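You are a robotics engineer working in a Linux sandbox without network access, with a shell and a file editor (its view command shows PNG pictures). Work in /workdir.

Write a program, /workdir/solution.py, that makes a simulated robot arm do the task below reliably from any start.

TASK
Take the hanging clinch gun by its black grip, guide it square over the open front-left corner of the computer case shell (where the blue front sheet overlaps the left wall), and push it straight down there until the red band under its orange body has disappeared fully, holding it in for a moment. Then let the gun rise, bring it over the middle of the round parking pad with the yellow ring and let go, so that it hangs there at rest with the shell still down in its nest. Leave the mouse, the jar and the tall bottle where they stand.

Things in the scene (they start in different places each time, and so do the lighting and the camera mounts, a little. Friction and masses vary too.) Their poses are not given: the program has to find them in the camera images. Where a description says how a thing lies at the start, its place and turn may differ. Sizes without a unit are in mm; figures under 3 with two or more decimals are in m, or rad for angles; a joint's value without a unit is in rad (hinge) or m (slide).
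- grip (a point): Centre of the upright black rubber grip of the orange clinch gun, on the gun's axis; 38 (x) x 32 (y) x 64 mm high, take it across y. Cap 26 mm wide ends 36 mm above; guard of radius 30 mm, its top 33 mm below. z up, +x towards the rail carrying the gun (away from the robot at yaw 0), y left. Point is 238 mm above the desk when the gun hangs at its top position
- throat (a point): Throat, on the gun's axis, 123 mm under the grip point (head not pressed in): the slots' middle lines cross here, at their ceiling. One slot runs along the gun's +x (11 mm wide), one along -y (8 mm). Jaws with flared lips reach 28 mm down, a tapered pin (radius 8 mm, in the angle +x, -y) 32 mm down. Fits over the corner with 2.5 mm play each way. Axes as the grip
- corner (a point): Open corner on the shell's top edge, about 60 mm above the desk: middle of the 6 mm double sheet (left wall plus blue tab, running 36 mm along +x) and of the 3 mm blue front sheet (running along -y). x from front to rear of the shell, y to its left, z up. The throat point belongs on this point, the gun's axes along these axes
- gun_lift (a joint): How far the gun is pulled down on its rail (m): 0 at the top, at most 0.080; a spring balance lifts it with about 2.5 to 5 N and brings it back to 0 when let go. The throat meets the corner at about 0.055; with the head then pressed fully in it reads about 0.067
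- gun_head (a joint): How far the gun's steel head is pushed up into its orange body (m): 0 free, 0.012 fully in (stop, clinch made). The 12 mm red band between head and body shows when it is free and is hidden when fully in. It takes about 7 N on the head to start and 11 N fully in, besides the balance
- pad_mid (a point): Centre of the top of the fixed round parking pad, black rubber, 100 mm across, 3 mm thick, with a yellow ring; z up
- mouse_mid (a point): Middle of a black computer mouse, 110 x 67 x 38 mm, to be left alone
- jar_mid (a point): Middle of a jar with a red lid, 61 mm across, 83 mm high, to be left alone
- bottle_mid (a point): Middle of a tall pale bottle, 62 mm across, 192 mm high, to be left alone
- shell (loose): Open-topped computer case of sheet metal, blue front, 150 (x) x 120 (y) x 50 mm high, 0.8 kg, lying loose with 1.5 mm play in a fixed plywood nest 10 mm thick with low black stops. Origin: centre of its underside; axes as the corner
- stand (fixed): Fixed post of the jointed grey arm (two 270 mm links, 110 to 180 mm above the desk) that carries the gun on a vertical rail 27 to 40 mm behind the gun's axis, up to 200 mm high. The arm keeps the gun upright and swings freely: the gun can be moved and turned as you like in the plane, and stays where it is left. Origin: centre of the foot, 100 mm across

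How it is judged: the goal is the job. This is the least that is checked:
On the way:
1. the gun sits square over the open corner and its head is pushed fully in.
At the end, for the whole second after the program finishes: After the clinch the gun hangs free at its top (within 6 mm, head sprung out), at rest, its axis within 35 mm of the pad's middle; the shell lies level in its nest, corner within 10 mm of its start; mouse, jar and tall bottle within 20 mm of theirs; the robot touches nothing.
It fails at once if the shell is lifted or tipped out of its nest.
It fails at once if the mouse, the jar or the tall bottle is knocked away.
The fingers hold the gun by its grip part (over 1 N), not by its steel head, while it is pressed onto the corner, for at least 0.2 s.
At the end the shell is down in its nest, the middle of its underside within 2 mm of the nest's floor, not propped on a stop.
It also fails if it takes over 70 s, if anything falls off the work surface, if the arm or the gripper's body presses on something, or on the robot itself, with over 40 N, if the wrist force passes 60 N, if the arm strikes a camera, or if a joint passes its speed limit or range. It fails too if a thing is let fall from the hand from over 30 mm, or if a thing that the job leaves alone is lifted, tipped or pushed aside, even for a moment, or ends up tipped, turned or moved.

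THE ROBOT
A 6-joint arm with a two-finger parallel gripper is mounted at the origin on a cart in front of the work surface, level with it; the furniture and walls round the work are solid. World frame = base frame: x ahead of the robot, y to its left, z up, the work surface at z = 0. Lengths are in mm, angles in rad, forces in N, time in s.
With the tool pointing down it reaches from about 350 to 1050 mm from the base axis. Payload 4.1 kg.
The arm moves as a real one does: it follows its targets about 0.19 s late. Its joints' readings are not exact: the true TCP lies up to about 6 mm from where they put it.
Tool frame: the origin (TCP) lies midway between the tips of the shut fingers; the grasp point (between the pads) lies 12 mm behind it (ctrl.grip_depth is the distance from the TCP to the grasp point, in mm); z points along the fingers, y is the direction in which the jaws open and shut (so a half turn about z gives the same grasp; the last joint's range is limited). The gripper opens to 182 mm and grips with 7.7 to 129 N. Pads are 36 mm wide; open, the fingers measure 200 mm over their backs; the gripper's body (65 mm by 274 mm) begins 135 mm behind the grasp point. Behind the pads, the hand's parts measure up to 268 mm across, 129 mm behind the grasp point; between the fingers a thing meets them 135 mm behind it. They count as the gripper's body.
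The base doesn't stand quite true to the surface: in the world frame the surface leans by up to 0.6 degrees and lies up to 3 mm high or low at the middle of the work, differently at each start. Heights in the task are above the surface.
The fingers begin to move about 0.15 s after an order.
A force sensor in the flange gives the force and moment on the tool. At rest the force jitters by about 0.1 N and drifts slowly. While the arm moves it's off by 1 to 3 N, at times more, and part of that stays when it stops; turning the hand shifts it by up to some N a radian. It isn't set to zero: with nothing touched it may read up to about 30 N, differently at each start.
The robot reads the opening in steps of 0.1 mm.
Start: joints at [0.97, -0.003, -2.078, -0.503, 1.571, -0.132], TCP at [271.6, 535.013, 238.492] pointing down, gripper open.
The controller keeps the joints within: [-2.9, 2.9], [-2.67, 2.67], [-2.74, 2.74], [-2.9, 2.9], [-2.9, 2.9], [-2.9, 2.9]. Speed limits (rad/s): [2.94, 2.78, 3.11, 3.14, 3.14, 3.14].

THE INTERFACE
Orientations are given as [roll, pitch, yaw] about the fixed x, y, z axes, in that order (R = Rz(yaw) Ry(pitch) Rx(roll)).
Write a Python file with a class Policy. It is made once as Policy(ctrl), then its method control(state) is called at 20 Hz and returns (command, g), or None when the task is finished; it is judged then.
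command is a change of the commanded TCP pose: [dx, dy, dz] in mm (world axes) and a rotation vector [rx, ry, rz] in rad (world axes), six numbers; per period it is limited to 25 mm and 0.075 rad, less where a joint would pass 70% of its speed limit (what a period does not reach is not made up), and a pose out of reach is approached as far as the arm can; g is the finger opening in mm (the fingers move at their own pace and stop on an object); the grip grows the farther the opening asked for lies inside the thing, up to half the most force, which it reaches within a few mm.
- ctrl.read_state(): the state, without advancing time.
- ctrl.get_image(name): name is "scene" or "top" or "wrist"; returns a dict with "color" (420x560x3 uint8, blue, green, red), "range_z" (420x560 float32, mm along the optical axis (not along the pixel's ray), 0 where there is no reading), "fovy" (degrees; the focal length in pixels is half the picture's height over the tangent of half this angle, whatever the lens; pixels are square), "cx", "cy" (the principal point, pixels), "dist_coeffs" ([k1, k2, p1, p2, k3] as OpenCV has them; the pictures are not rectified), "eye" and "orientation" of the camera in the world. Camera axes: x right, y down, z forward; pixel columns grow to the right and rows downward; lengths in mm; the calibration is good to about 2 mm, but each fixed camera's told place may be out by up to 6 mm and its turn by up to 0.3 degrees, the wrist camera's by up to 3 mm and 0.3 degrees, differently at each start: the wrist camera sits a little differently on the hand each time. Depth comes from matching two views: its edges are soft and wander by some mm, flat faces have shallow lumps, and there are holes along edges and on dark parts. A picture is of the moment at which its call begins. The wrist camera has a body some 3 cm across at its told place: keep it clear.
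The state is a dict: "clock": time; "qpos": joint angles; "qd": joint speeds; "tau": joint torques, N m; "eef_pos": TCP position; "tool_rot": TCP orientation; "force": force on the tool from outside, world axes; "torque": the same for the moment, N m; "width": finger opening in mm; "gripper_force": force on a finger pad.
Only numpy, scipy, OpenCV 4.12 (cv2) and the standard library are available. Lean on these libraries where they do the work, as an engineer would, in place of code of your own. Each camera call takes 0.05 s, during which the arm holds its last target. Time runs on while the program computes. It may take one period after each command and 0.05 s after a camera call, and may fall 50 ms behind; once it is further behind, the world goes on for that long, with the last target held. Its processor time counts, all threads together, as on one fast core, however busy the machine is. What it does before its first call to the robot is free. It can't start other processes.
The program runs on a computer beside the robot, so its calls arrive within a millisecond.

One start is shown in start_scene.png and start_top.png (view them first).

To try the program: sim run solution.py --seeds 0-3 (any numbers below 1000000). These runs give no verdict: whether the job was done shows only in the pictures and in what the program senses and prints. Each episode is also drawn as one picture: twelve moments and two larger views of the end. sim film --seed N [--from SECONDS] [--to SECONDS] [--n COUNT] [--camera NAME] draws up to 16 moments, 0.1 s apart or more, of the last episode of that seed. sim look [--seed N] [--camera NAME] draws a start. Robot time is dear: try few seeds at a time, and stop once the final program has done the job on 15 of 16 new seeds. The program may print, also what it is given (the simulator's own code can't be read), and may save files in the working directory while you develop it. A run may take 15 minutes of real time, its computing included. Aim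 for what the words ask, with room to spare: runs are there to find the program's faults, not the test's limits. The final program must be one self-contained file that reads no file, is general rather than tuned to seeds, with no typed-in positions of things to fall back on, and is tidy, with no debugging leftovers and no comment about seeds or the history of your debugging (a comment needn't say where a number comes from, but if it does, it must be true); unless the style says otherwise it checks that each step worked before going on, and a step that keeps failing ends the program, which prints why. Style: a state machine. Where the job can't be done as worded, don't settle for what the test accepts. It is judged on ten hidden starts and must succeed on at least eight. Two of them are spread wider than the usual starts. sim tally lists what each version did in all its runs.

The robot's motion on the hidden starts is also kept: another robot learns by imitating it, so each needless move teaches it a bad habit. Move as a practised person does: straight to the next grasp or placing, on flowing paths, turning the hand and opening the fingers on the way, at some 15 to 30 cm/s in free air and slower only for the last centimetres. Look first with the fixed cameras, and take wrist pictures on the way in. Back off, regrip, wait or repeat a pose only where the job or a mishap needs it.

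View /workdir/start_scene.png

View /workdir/start_top.png

```bash
cd /workdir; ls -la; sim --help; sim run --help; sim look --help; sim film --help; python3 -V; nproc
```

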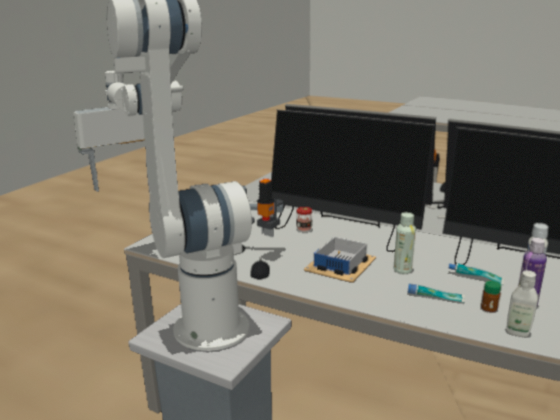

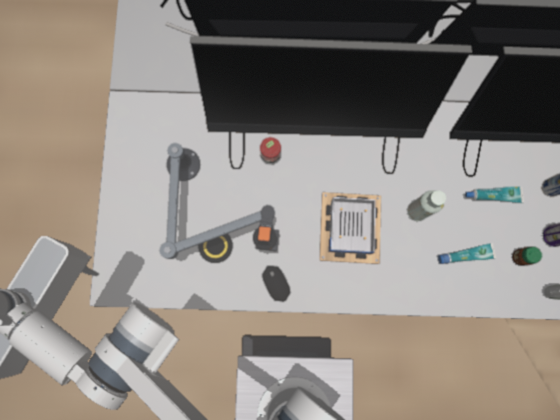

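```text
total 504
drwxr-xr-x  3 agent agent   4096 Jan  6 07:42 .
drwxr-xr-x 23 root  root    4096 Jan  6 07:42 ..
drwxr-xr-x  2 agent agent   4096 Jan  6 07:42 pics
-rw-r--r--  1 agent agent 262692 Jan  1  1970 start_scene.png
-rw-r--r--  1 agent agent 235253 Jan  1  1970 start_top.png
usage: sim [-h] {run,look,film,tally} ...

positional arguments:
  {run,look,film,tally}

options:
  -h, --help            show this help message and exit
usage: sim run [-h] [--seeds SEEDS] [--film] program

positional arguments:
  program

options:
  -h, --help     show this help message and exit
  --seeds SEEDS
  --film
usage: sim look [-h] [--seed SEED] [--camera CAMERA]

options:
  -h, --help       show this help message and exit
  --seed SEED
  --camera CAMERA
usage: sim film [-h] [--seed SEED] [--from START] [--to STOP] [--n N]
                [--camera CAMERA]

options:
  -h, --help       show this help message and exit
  --seed SEED
  --from START
  --to STOP
  --n N
  --camera CAMERA
Python 3.13.15
4
```

```bash
cd /workdir; mkdir -p d; cat > probe.py <<'E'
import numpy as np, pickle, os, glob
class Policy:
    def __init__(s, ctrl):
        s.c=ctrl
    def control(s, st):
        d={n:s.c.get_image(n) for n in ("scene","top","wrist")}
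        d['st']=st
        k=len(glob.glob('d/s*.pkl'))
        pickle.dump(d,open(f'd/s{k}.pkl','wb'))
        if k==0:
            print(st, [a for a in dir(s.c) if not a.startswith('_')], s.c.grip_depth)
        for n in ("scene","top","wrist"):
            print(k,n,{a:b for a,b in d[n].items() if a not in('color','range_z')})
        return None
E
sim run probe.py --seeds 0-7; ls d pics
```

```text
seed 0: ran (1.45 s)
  peaks (forces smoothed over 0.04 s; joint_speed as a share of its limit): {'wrist_N': 0.03, 'joint_speed': 0.0}
  printed:
    3 scene {'fovy': 42.968371726819015, 'cx': 282.52024084542484, 'cy': 203.97740556947556, 'dist_coeffs': array([-0.17913197,  0.        ,  0.        ,  0.        ,  0.        ]), 'eye': array([-934.04393217, -752.37265764,  771.79752138]), 'orientation': array([-1.92659806,  0.03569061, -1.07891091])}
    3 top {'fovy': 45.05383186771035, 'cx': 273.99893397379196, 'cy': 211.88004484841088, 'dist_coeffs': array([-0.01135524,  0.        ,  0.        ,  0.        ,  0.        ]), 'eye': array([ 319.41070304,   79.14205416, 1453.747983  ]), 'orientation': array([-2.97089159,  0.00328657, -1.56819347])}
    3 wrist {'fovy': 48.09762772782906, 'cx': 276.4342162104791, 'cy': 208.25232237558652, 'dist_coeffs': array([-0.02637244,  0.        ,  0.        ,  0.        ,  0.        ]), 'eye': array([314.92867351, 592.92883758, 482.42266019]), 'orientation': array([ 2.93893072e+00,  8.43612173e-04, -4.68486820e-01])}
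seed 1: ran (1.45 s)
  peaks (forces smoothed over 0.04 s; joint_speed as a share of its limit): {'wrist_N': 0.05, 'joint_speed': 0.0}
  printed:
    {'clock': 0.0, 'qpos': array([ 0.96950589, -0.00295675, -2.07835768, -0.50316775,  1.57080317,
           -0.13149756]), 'qd': array([-0.00015865,  0.0001632 , -0.00075192, -0.00015273,  0.00081917,
            0.00078983]), 'tau': array([-2.39991832e-01, -3.95443938e+01,  2.87684106e+01, -6.47954008e+00,
           -4.37761569e-03,  3.22160743e-03]), 'eef_pos': array([271.32374023, 534.61844256, 237.76271617]), 'tool_rot': array([-3.14139747e+00,  1.42354593e-03,  1.10100358e+00]), 'force': array([ 1.00951075, -6.90882547, -3.07258017]), 'torque': array([-0.05835912,  0.0393273 , -0.08591837]), 'gripper_force': 0.0, 'width': 182.1} ['MotionError', 'get_image', 'grip_depth', 'read_state'] 11.5
    0 scene {'fovy': 42.968371726819015, 'cx': 282.52024084542484, 'cy': 203.97740556947556, 'dist_coeffs': array([-0.17913197,  0.        ,  0.        ,  0.        ,  0.        ]), 'eye': array([-911.52882829, -729.25223094,  788.38459472]), 'orientation': array([-1.9346727 ,  0.00786745, -1.06786409])}
    0 top {'fovy': 45.05383186771035, 'cx': 273.99893397379196, 'cy': 211.88004484841088, 'dist_coeffs': array([-0.01135524,  0.        ,  0.        ,  0.        ,  0.        ]), 'eye': array([ 330.91879551,   77.3352528 , 1448.05629549]), 'orientation': array([-3.00346033, -0.0046164 , -1.58987935])}
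    0 wrist {'fovy': 48.09762772782906, 'cx': 276.4342162104791, 'cy': 208.25232237558652, 'dist_coeffs': array([-0.02637244,  0.        ,  0.        ,  0.        ,  0.        ]), 'eye': array([314.92796104, 592.92687594, 482.42658362]), 'orientation': array([ 2.93893436e+00,  8.44899383e-04, -4.68482878e-01])}
seed 2: ran (1.45 s)
  peaks (forces smoothed over 0.04 s; joint_speed as a share of its limit): {'wrist_N': 0.03, 'joint_speed': 0.0}
  printed:
    1 scene {'fovy': 42.968371726819015, 'cx': 282.52024084542484, 'cy': 203.97740556947556, 'dist_coeffs': array([-0.17913197,  0.        ,  0.        ,  0.        ,  0.        ]), 'eye': array([-940.21222154, -753.75896917,  773.13700477]), 'orientation': array([-1.92656432,  0.00295351, -1.06706442])}
    1 top {'fovy': 45.05383186771035, 'cx': 273.99893397379196, 'cy': 211.88004484841088, 'dist_coeffs': array([-0.01135524,  0.        ,  0.        ,  0.        ,  0.        ]), 'eye': array([ 302.61193057,   58.78528625, 1474.30946178]), 'orientation': array([-2.97376183,  0.01463125, -1.59986278])}
    1 wrist {'fovy': 48.09762772782906, 'cx': 276.4342162104791, 'cy': 208.25232237558652, 'dist_coeffs': array([-0.02637244,  0.        ,  0.        ,  0.        ,  0.        ]), 'eye': array([314.93623006, 592.92366925, 482.42719182]), 'orientation': array([ 2.93893034e+00,  8.43389102e-04, -4.68487823e-01])}
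seed 3: ran (1.45 s)
  peaks (forces smoothed over 0.04 s; joint_speed as a share of its limit): {'wrist_N': 0.03, 'joint_speed': 0.0}
  printed:
    2 scene {'fovy': 42.968371726819015, 'cx': 282.52024084542484, 'cy': 203.97740556947556, 'dist_coeffs': array([-0.17913197,  0.        ,  0.        ,  0.        ,  0.        ]), 'eye': array([-936.99439452, -738.92382835,  767.03812315]), 'orientation': array([-1.91801785, -0.02773991, -1.04785971])}
    2 top {'fovy': 45.05383186771035, 'cx': 273.99893397379196, 'cy': 211.88004484841088, 'dist_coeffs': array([-0.01135524,  0.        ,  0.        ,  0.        ,  0.        ]), 'eye': array([ 305.88379216,   64.36538648, 1465.71761908]), 'orientation': array([-2.97821078,  0.00762508, -1.58310603])}
    2 wrist {'fovy': 48.09762772782906, 'cx': 276.4342162104791, 'cy': 208.25232237558652, 'dist_coeffs': array([-0.02637244,  0.        ,  0.        ,  0.        ,  0.        ]), 'eye': array([314.93471294, 592.92472482, 482.42318289]), 'orientation': array([ 2.93892924e+00,  8.39023685e-04, -4.68493365e-01])}
seed 4: ran (1.45 s)
  peaks (forces smoothed over 0.04 s; joint_speed as a share of its limit): {'wrist_N': 0.04, 'joint_speed': 0.0}
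  printed:
    6 scene {'fovy': 42.968371726819015, 'cx': 282.52024084542484, 'cy': 203.97740556947556, 'dist_coeffs': array([-0.17913197,  0.        ,  0.        ,  0.        ,  0.        ]), 'eye': array([-918.06875669, -724.45953445,  810.66010438]), 'orientation': array([-1.95237612, -0.0033886 , -1.07041282])}
    6 top {'fovy': 45.05383186771035, 'cx': 273.99893397379196, 'cy': 211.88004484841088, 'dist_coeffs': array([-0.01135524,  0.        ,  0.        ,  0.        ,  0.        ]), 'eye': array([ 329.61187958,   77.29822584, 1447.26033991]), 'orientation': array([-2.97455107, -0.00550246, -1.60334554])}
    6 wrist {'fovy': 48.09762772782906, 'cx': 276.4342162104791, 'cy': 208.25232237558652, 'dist_coeffs': array([-0.02637244,  0.        ,  0.        ,  0.        ,  0.        ]), 'eye': array([314.92895708, 592.92722408, 482.42661253]), 'orientation': array([ 2.93893405e+00,  8.43697662e-04, -4.68484239e-01])}
seed 5: ran (1.45 s)
  peaks (forces smoothed over 0.04 s; joint_speed as a share of its limit): {'wrist_N': 0.02, 'joint_speed': 0.0}
  printed:
    4 scene {'fovy': 42.968371726819015, 'cx': 282.52024084542484, 'cy': 203.97740556947556, 'dist_coeffs': array([-0.17913197,  0.        ,  0.        ,  0.        ,  0.        ]), 'eye': array([-927.13414312, -727.02829835,  767.27541589]), 'orientation': array([-1.91118992,  0.02016674, -1.076554  ])}
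    4 top {'fovy': 45.05383186771035, 'cx': 273.99893397379196, 'cy': 211.88004484841088, 'dist_coeffs': array([-0.01135524,  0.        ,  0.        ,  0.        ,  0.        ]), 'eye': array([ 295.81908616,   62.27933036, 1472.2527551 ]), 'orientation': array([-2.96368944,  0.00780203, -1.59045148])}
    4 wrist {'fovy': 48.09762772782906, 'cx': 276.4342162104791, 'cy': 208.25232237558652, 'dist_coeffs': array([-0.02637244,  0.        ,  0.        ,  0.        ,  0.        ]), 'eye': array([314.93336098, 592.92514995, 482.42537854]), 'orientation': array([ 2.93892893e+00,  8.44949755e-04, -4.68486224e-01])}
seed 6: ran (1.45 s)
  peaks (forces smoothed over 0.04 s; joint_speed as a share of its limit): {'wrist_N': 0.03, 'joint_speed': 0.0}
  printed:
    5 scene {'fovy': 42.968371726819015, 'cx': 282.52024084542484, 'cy': 203.97740556947556, 'dist_coeffs': array([-0.17913197,  0.        ,  0.        ,  0.        ,  0.        ]), 'eye': array([-910.71076375, -721.59229229,  810.10198183]), 'orientation': array([-1.93656285,  0.02421367, -1.07636924])}
    5 top {'fovy': 45.05383186771035, 'cx': 273.99893397379196, 'cy': 211.88004484841088, 'dist_coeffs': array([-0.01135524,  0.        ,  0.        ,  0.        ,  0.        ]), 'eye': array([ 313.84538953,   53.64316418, 1477.95835674]), 'orientation': array([-2.98582219e+00,  2.93258963e-03, -1.54716678e+00])}
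    5 wrist {'fovy': 48.09762772782906, 'cx': 276.4342162104791, 'cy': 208.25232237558652, 'dist_coeffs': array([-0.02637244,  0.        ,  0.        ,  0.        ,  0.        ]), 'eye': array([314.92787192, 592.92700337, 482.42574997]), 'orientation': array([ 2.93893373e+00,  8.45070899e-04, -4.68483317e-01])}
seed 7: ran (1.45 s)
  peaks (forces smoothed over 0.04 s; joint_speed as a share of its limit): {'wrist_N': 0.02, 'joint_speed': 0.0}
  printed:
    7 scene {'fovy': 42.968371726819015, 'cx': 282.52024084542484, 'cy': 203.97740556947556, 'dist_coeffs': array([-0.17913197,  0.        ,  0.        ,  0.        ,  0.        ]), 'eye': array([-951.6915143 , -747.60549187,  758.24420315]), 'orientation': array([-1.90319892,  0.01954206, -1.0853964 ])}
    7 top {'fovy': 45.05383186771035, 'cx': 273.99893397379196, 'cy': 211.88004484841088, 'dist_coeffs': array([-0.01135524,  0.        ,  0.        ,  0.        ,  0.        ]), 'eye': array([ 313.49123415,   73.74685113, 1443.67426423]), 'orientation': array([-2.98267712, -0.01685669, -1.58650016])}
    7 wrist {'fovy': 48.09762772782906, 'cx': 276.4342162104791, 'cy': 208.25232237558652, 'dist_coeffs': array([-0.02637244,  0.        ,  0.        ,  0.        ,  0.        ]), 'eye': array([314.93441383, 592.92546869, 482.42468087]), 'orientation': array([ 2.93892969e+00,  8.42712184e-04, -4.68489404e-01])}
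8 run
d:
s0.pkl
s1.pkl
s2.pkl
s3.pkl
s4.pkl
s5.pkl
s6.pkl
s7.pkl

pics:
```

```bash
cd /workdir; cat > v.py <<'E'
import pickle,cv2,numpy as np
D=[pickle.load(open(f'd/s{k}.pkl','rb')) for k in range(8)]
ims=[cv2.resize(d['top']['color'][70:340,60:480],None,fx=2,fy=2,interpolation=cv2.INTER_CUBIC) for d in D]
cv2.imwrite('a.png',np.vstack([np.hstack(ims[i:i+2]) for i in (0,2,4,6)]))
ims=[cv2.resize(d['scene']['color'][140:320,150:450],None,fx=2.8,fy=2.8,interpolation=cv2.INTER_CUBIC) for d in D]
cv2.imwrite('b.png',np.vstack([np.hstack(ims[i:i+2]) for i in (0,2,4,6)]))
cv2.imwrite('c.png',D[0]['wrist']['color'])
E
python3 v.py; python3 -c "import matplotlib"
```

View /workdir/a.png

View /workdir/b.png

View /workdir/c.png

```text
Traceback (most recent call last):
  File "<string>", line 1, in <module>
    import matplotlib
ModuleNotFoundError: No module named 'matplotlib'
```

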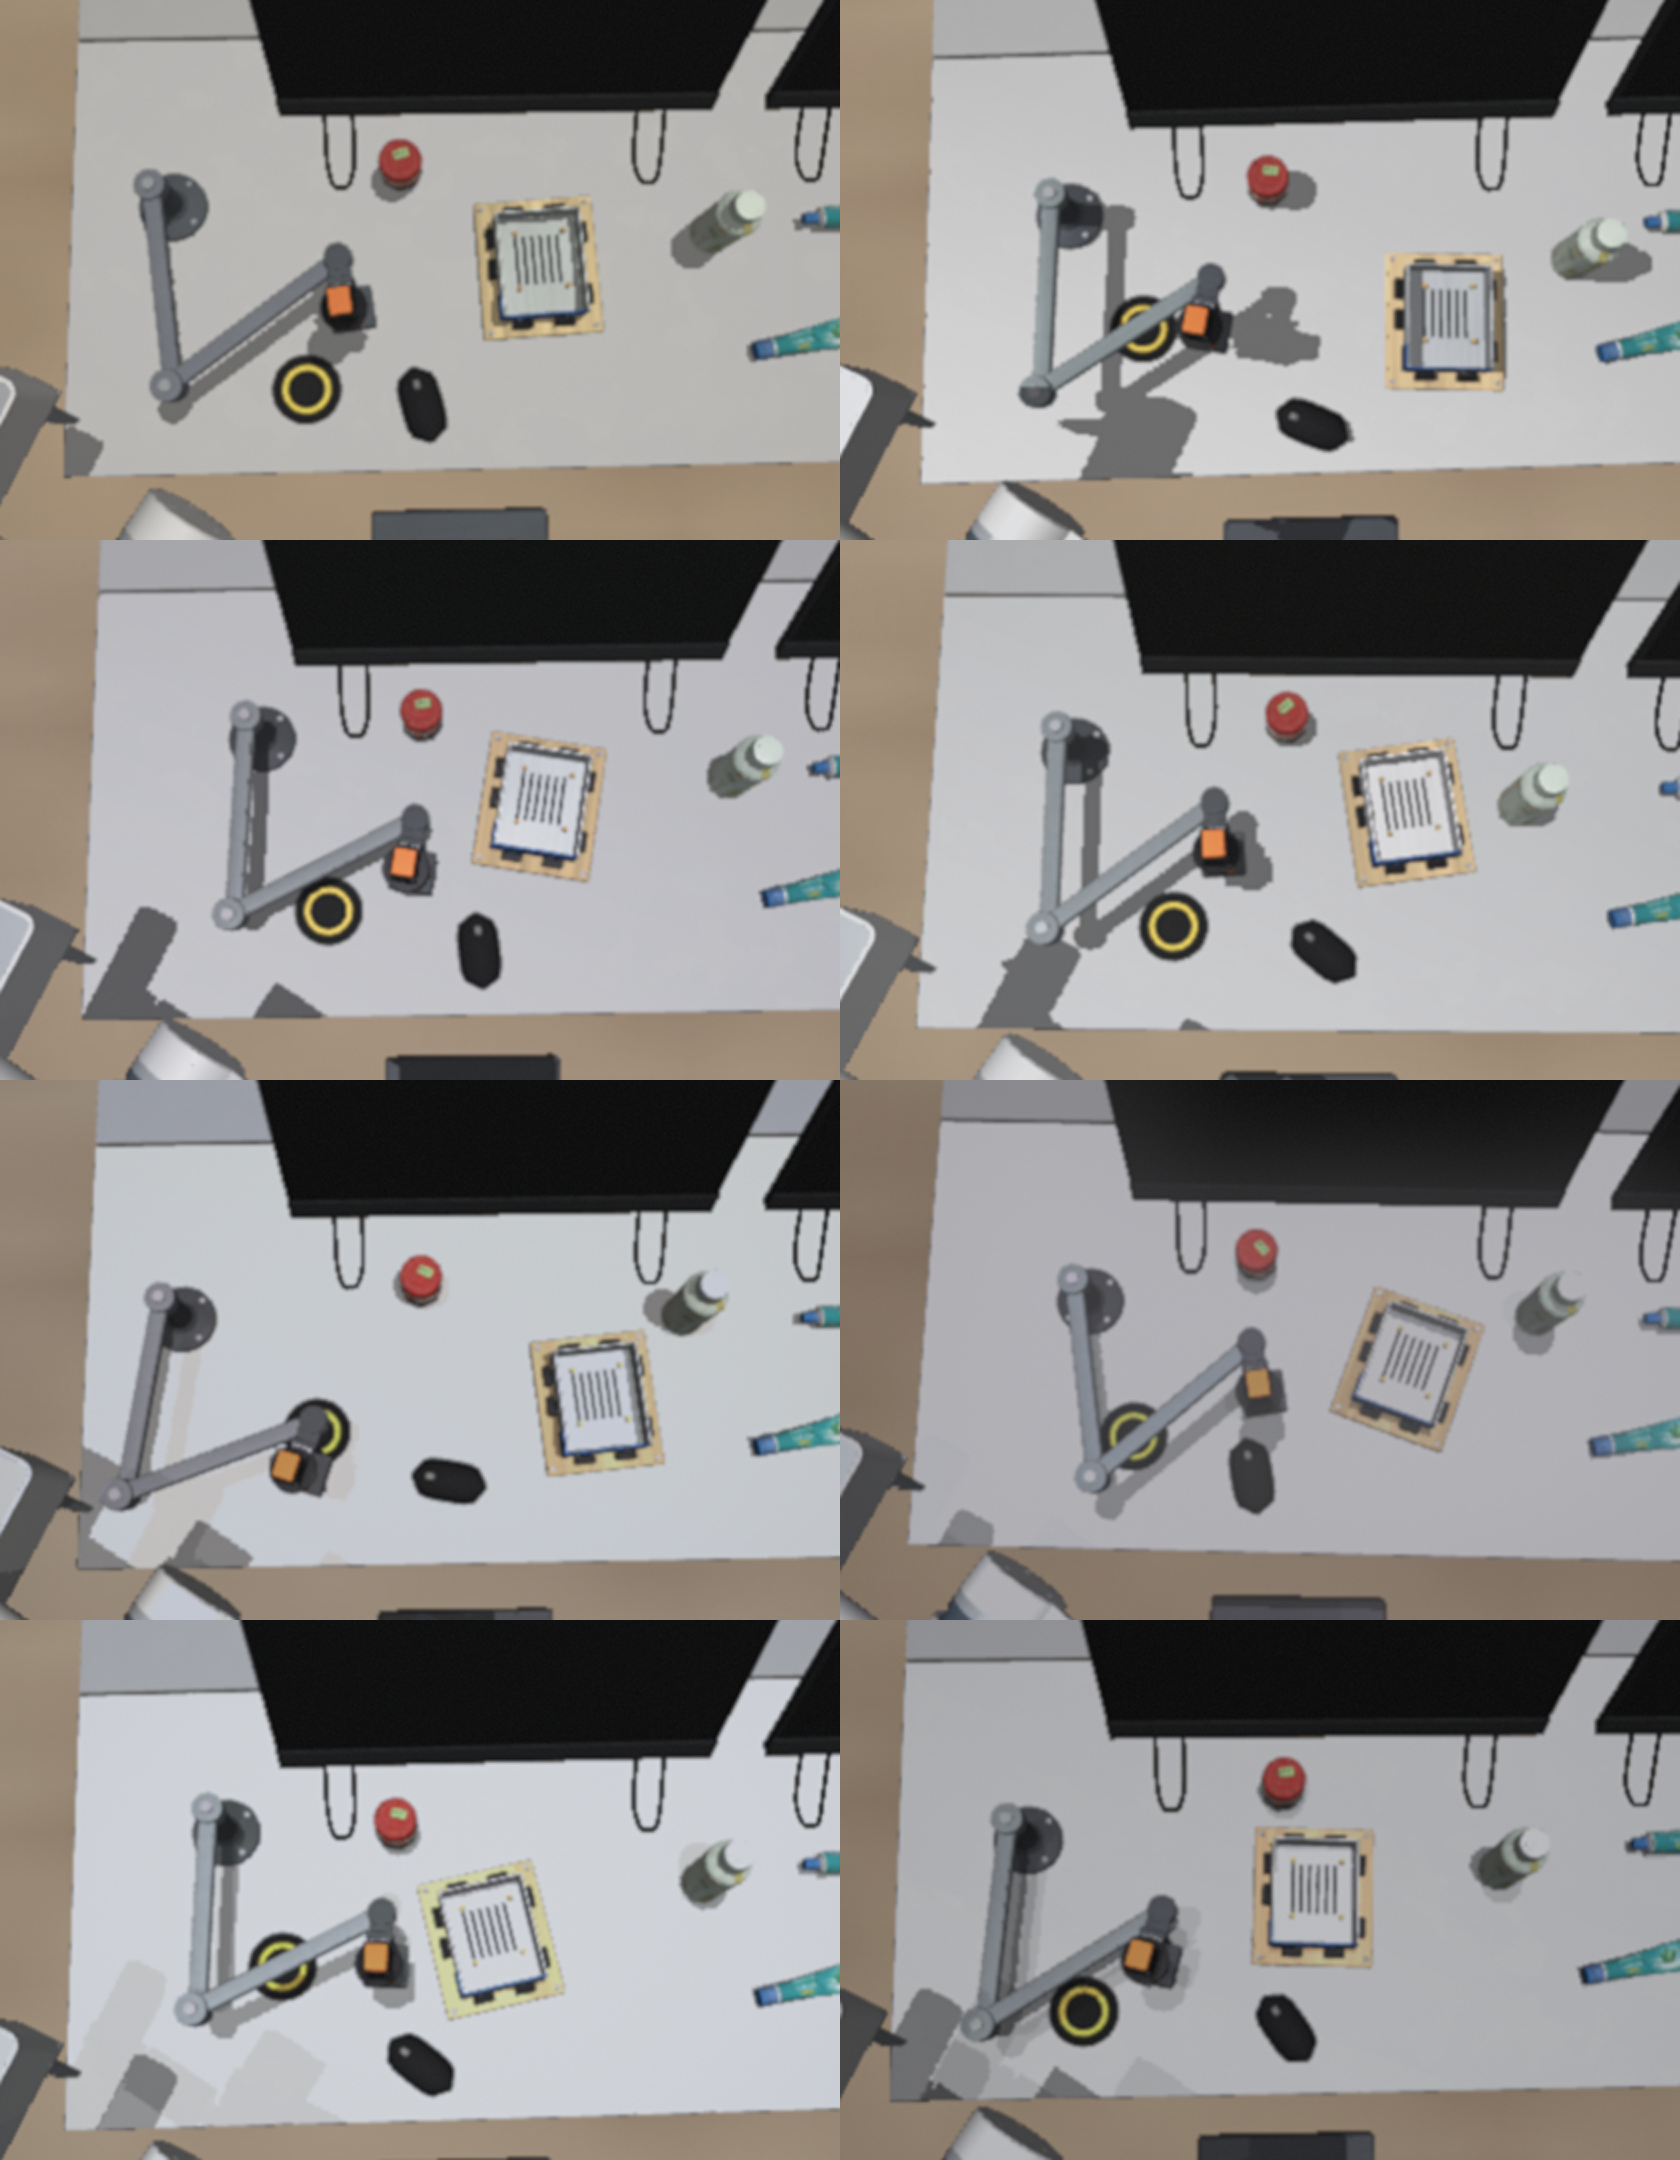

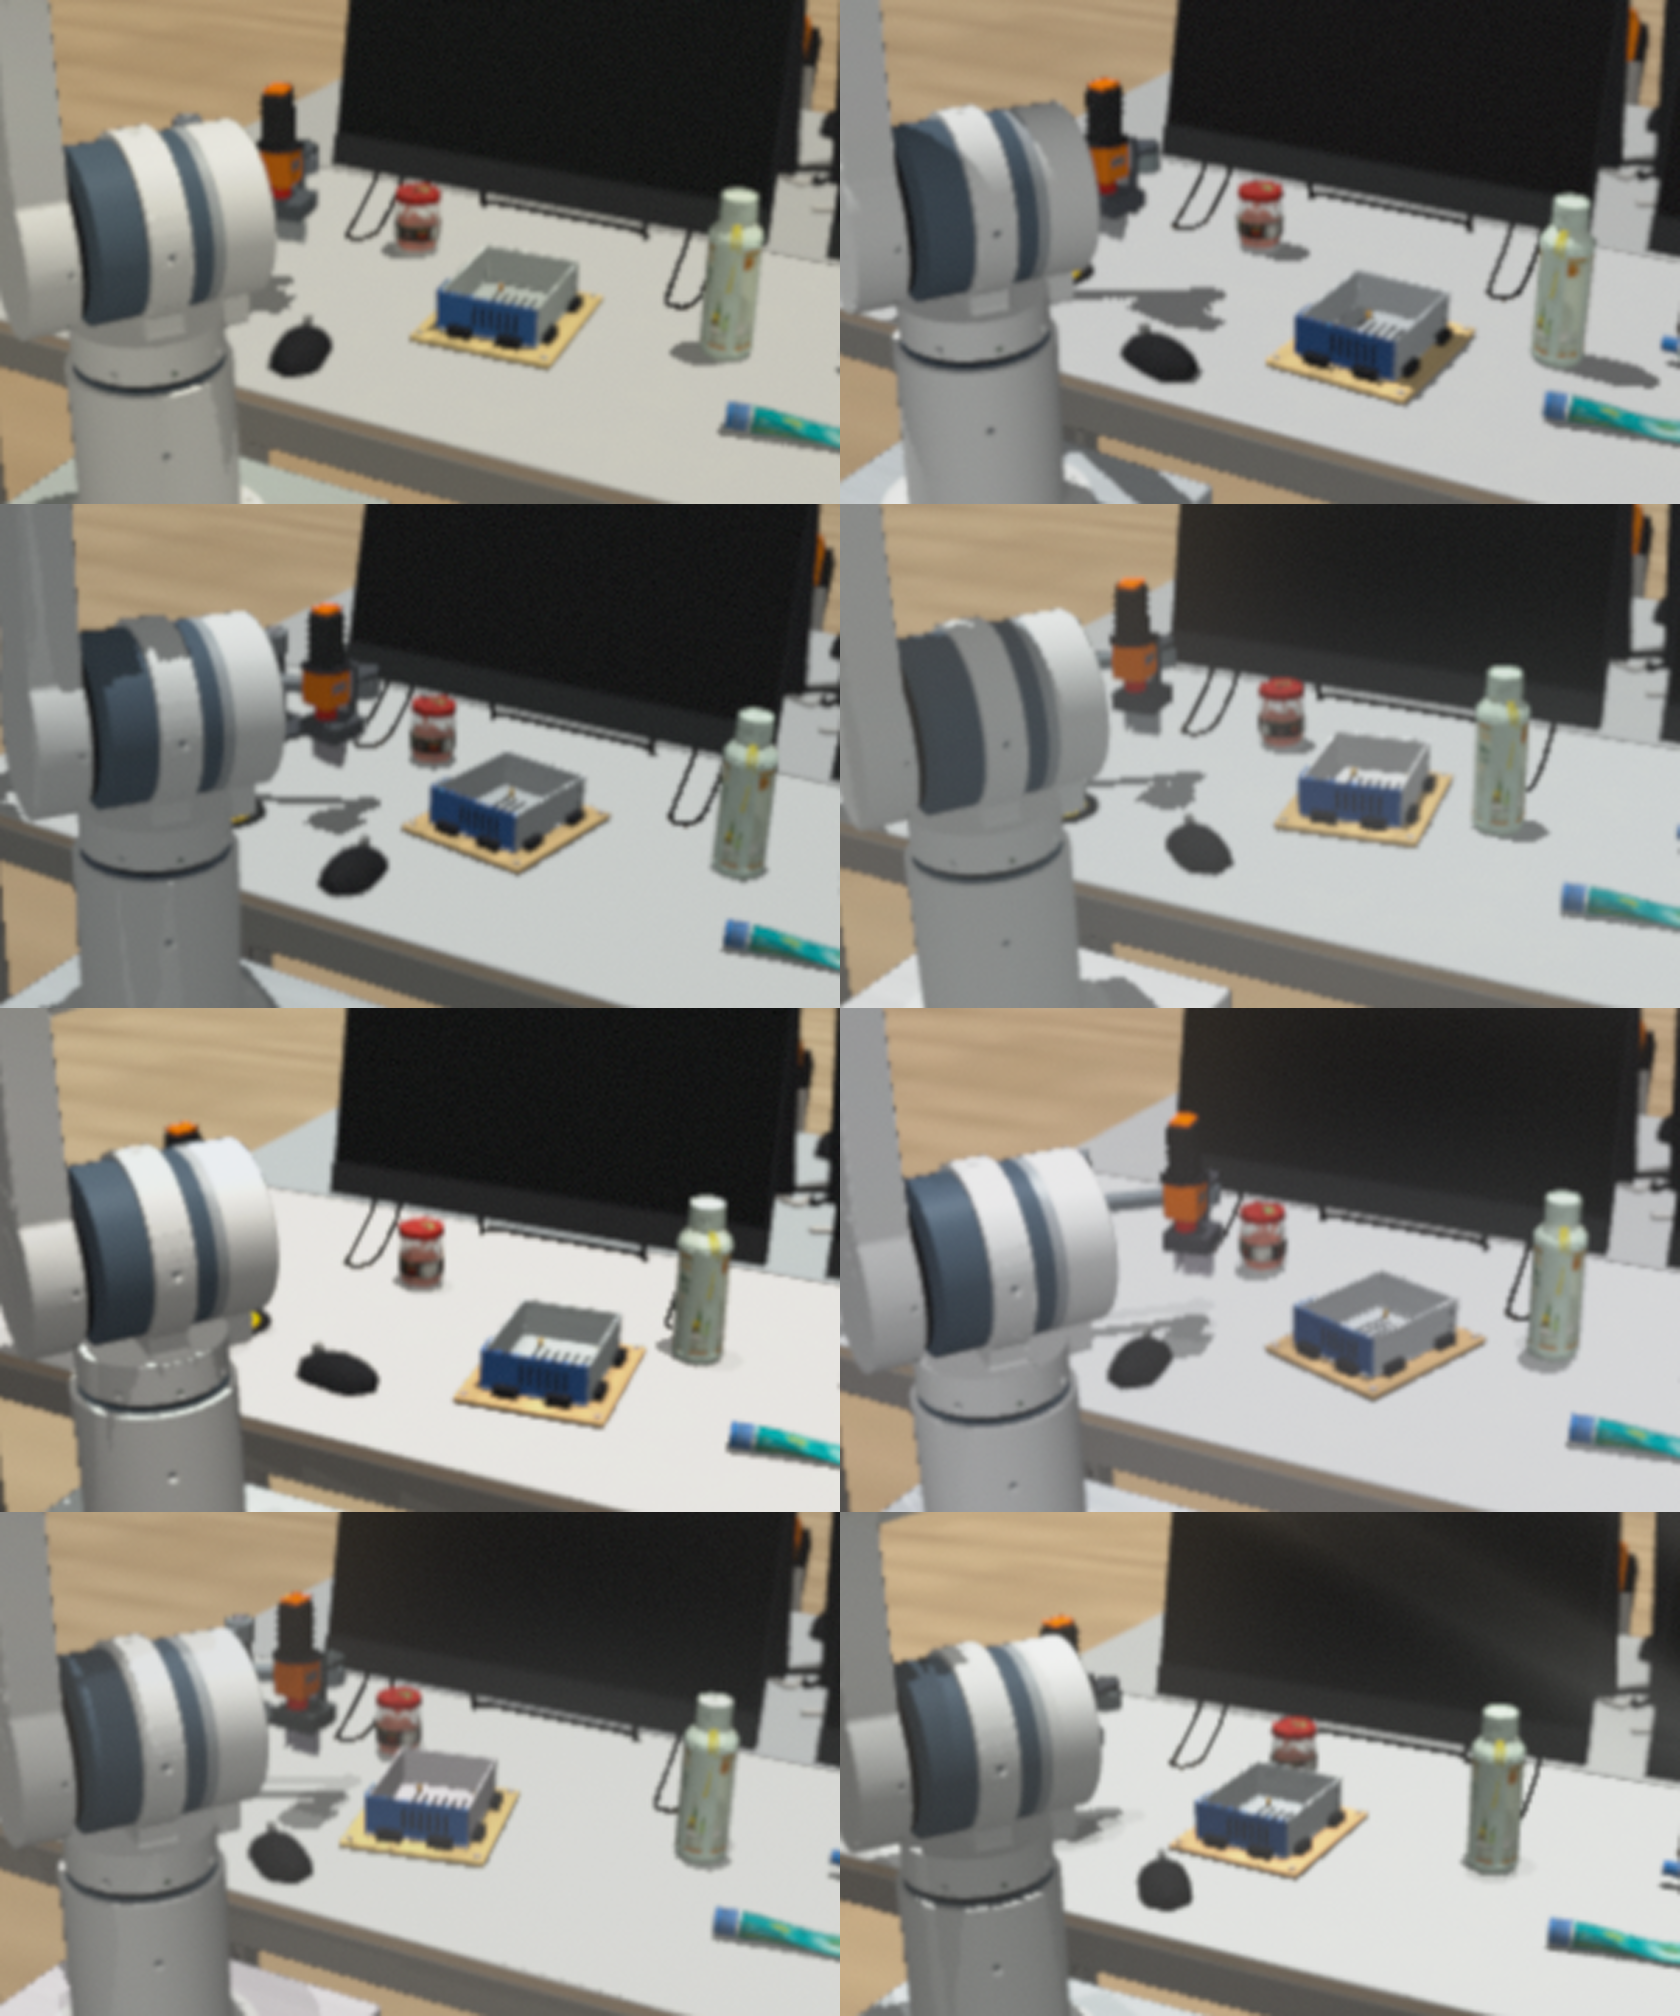

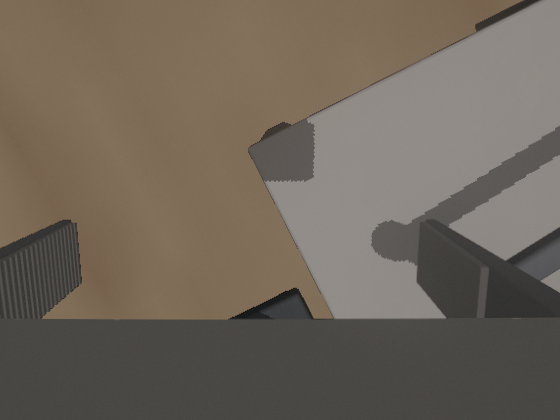

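```bash
cd /workdir; cat > g.py <<'E'
import pickle,cv2,numpy as np
from scipy.spatial.transform import Rotation as Ro
def K(im):
    f=210/np.tan(np.radians(im['fovy'])/2)
    return np.array([[f,0,im['cx']],[0,f,im['cy']],[0,0,1]])
def cloud(im):
    u,v=np.meshgrid(np.arange(560.),np.arange(420.))
    p=cv2.undistortPoints(np.stack([u,v],-1).reshape(-1,1,2),K(im),im['dist_coeffs']).reshape(420,560,2)
    P=np.dstack([p,np.ones((420,560))])*im['range_z'][...,None]
    P=P@Ro.from_euler('xyz',im['orientation']).as_matrix().T+im['eye']
    P[im['range_z']<=0]=np.nan
    return P
def zc(P,lo,hi):
    z=P[...,2]; c=cv2.applyColorMap(np.clip(np.nan_to_num((z-lo)/(hi-lo))*255,0,255).astype(np.uint8),cv2.COLORMAP_TURBO); c[np.isnan(z)]=0
    return c
E
cat > v.py <<'E'
from g import *
D=[pickle.load(open(f'd/s{k}.pkl','rb')) for k in range(8)]
ims=[]
for d in D:
    P=cloud(d['top']); ims.append(cv2.resize(zc(P,-20,300)[70:340,60:480],None,fx=2,fy=2,interpolation=0))
    h=cv2.cvtColor(d['top']['color'],cv2.COLOR_BGR2HSV)
    m=(h[...,0]>5)&(h[...,0]<20)&(h[...,1]>120)&(P[...,2]>200)&(P[...,0]<800)&(P[...,0]>300)&(abs(P[...,1])<400)
    print(m.sum(),np.median(P[m],0),np.median(h[m],0))
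    Q=cloud(d['scene'])
    for z in (150,250,350,450):
        m=(abs(Q[...,2]-z)<20)&(Q[...,0]>700)&(Q[...,0]<1100)&(abs(Q[...,1])<200)
        n=(abs(P[...,2]-z)<20)&(P[...,0]>700)&(P[...,0]<1100)&(abs(P[...,1])<200)
        print('   ',z,m.sum(),m.sum() and np.percentile(Q[m][:,0],10).round(),n.sum(),n.sum() and np.percentile(P[n][:,0],10).round(),end=';')
    print()
cv2.imwrite('a.png',np.vstack([np.hstack(ims[i:i+2]) for i in (0,4)]))
E
python3 v.py
```

View /workdir/a.png

```text
181 [477.09440151 172.49528071 266.76110787] [ 11. 171. 209.]
    150 1073 787.0 1045 785.0;    250 1106 809.0 3623 806.0;    350 1010 829.0 2522 824.0;    450 0 0 0 0;
179 [466.18448726 159.43000036 275.75900759] [ 11. 169. 218.]
    150 973 779.0 1072 786.0;    250 1043 799.0 2375 808.0;    350 1003 817.0 2317 825.0;    450 33 960.0 735 844.0;
179 [457.72516206 100.53325796 267.62757672] [ 11. 159. 230.]
    150 1010 775.0 1091 783.0;    250 940 795.0 2450 804.0;    350 1010 813.0 2546 821.0;    450 59 953.0 33 840.0;
178 [498.33323969 149.26247517 273.41288005] [ 12. 163. 228.]
    150 1109 777.0 1003 788.0;    250 1005 798.0 2792 810.0;    350 1096 820.0 2459 829.0;    450 33 964.0 54 849.0;
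176 [394.03957322 238.56956837 265.66778477] [ 15.  155.  187.5]
    150 1063 786.0 1092 785.0;    250 913 804.0 3288 807.0;    350 981 825.0 2340 825.0;    450 0 0 0 0;
112 [479.55617088  74.25929571 278.21124442] [ 17. 128. 172.]
    150 1113 777.0 1153 785.0;    250 1083 796.0 2852 807.0;    350 1095 820.0 2394 826.0;    450 156 855.0 261 845.0;
191 [466.76786144 127.06418424 272.87235581] [ 15. 154. 195.]
    150 1073 775.0 1043 778.0;    250 1067 795.0 3248 802.0;    350 1001 817.0 2434 821.0;    450 1 958.0 0 0;
175 [442.43052525 202.20127256 273.86681079] [ 15. 156. 177.]
    150 1084 780.0 1004 784.0;    250 1037 801.0 2513 805.0;    350 1113 821.0 2488 822.0;    450 0 0 487 841.0;
```

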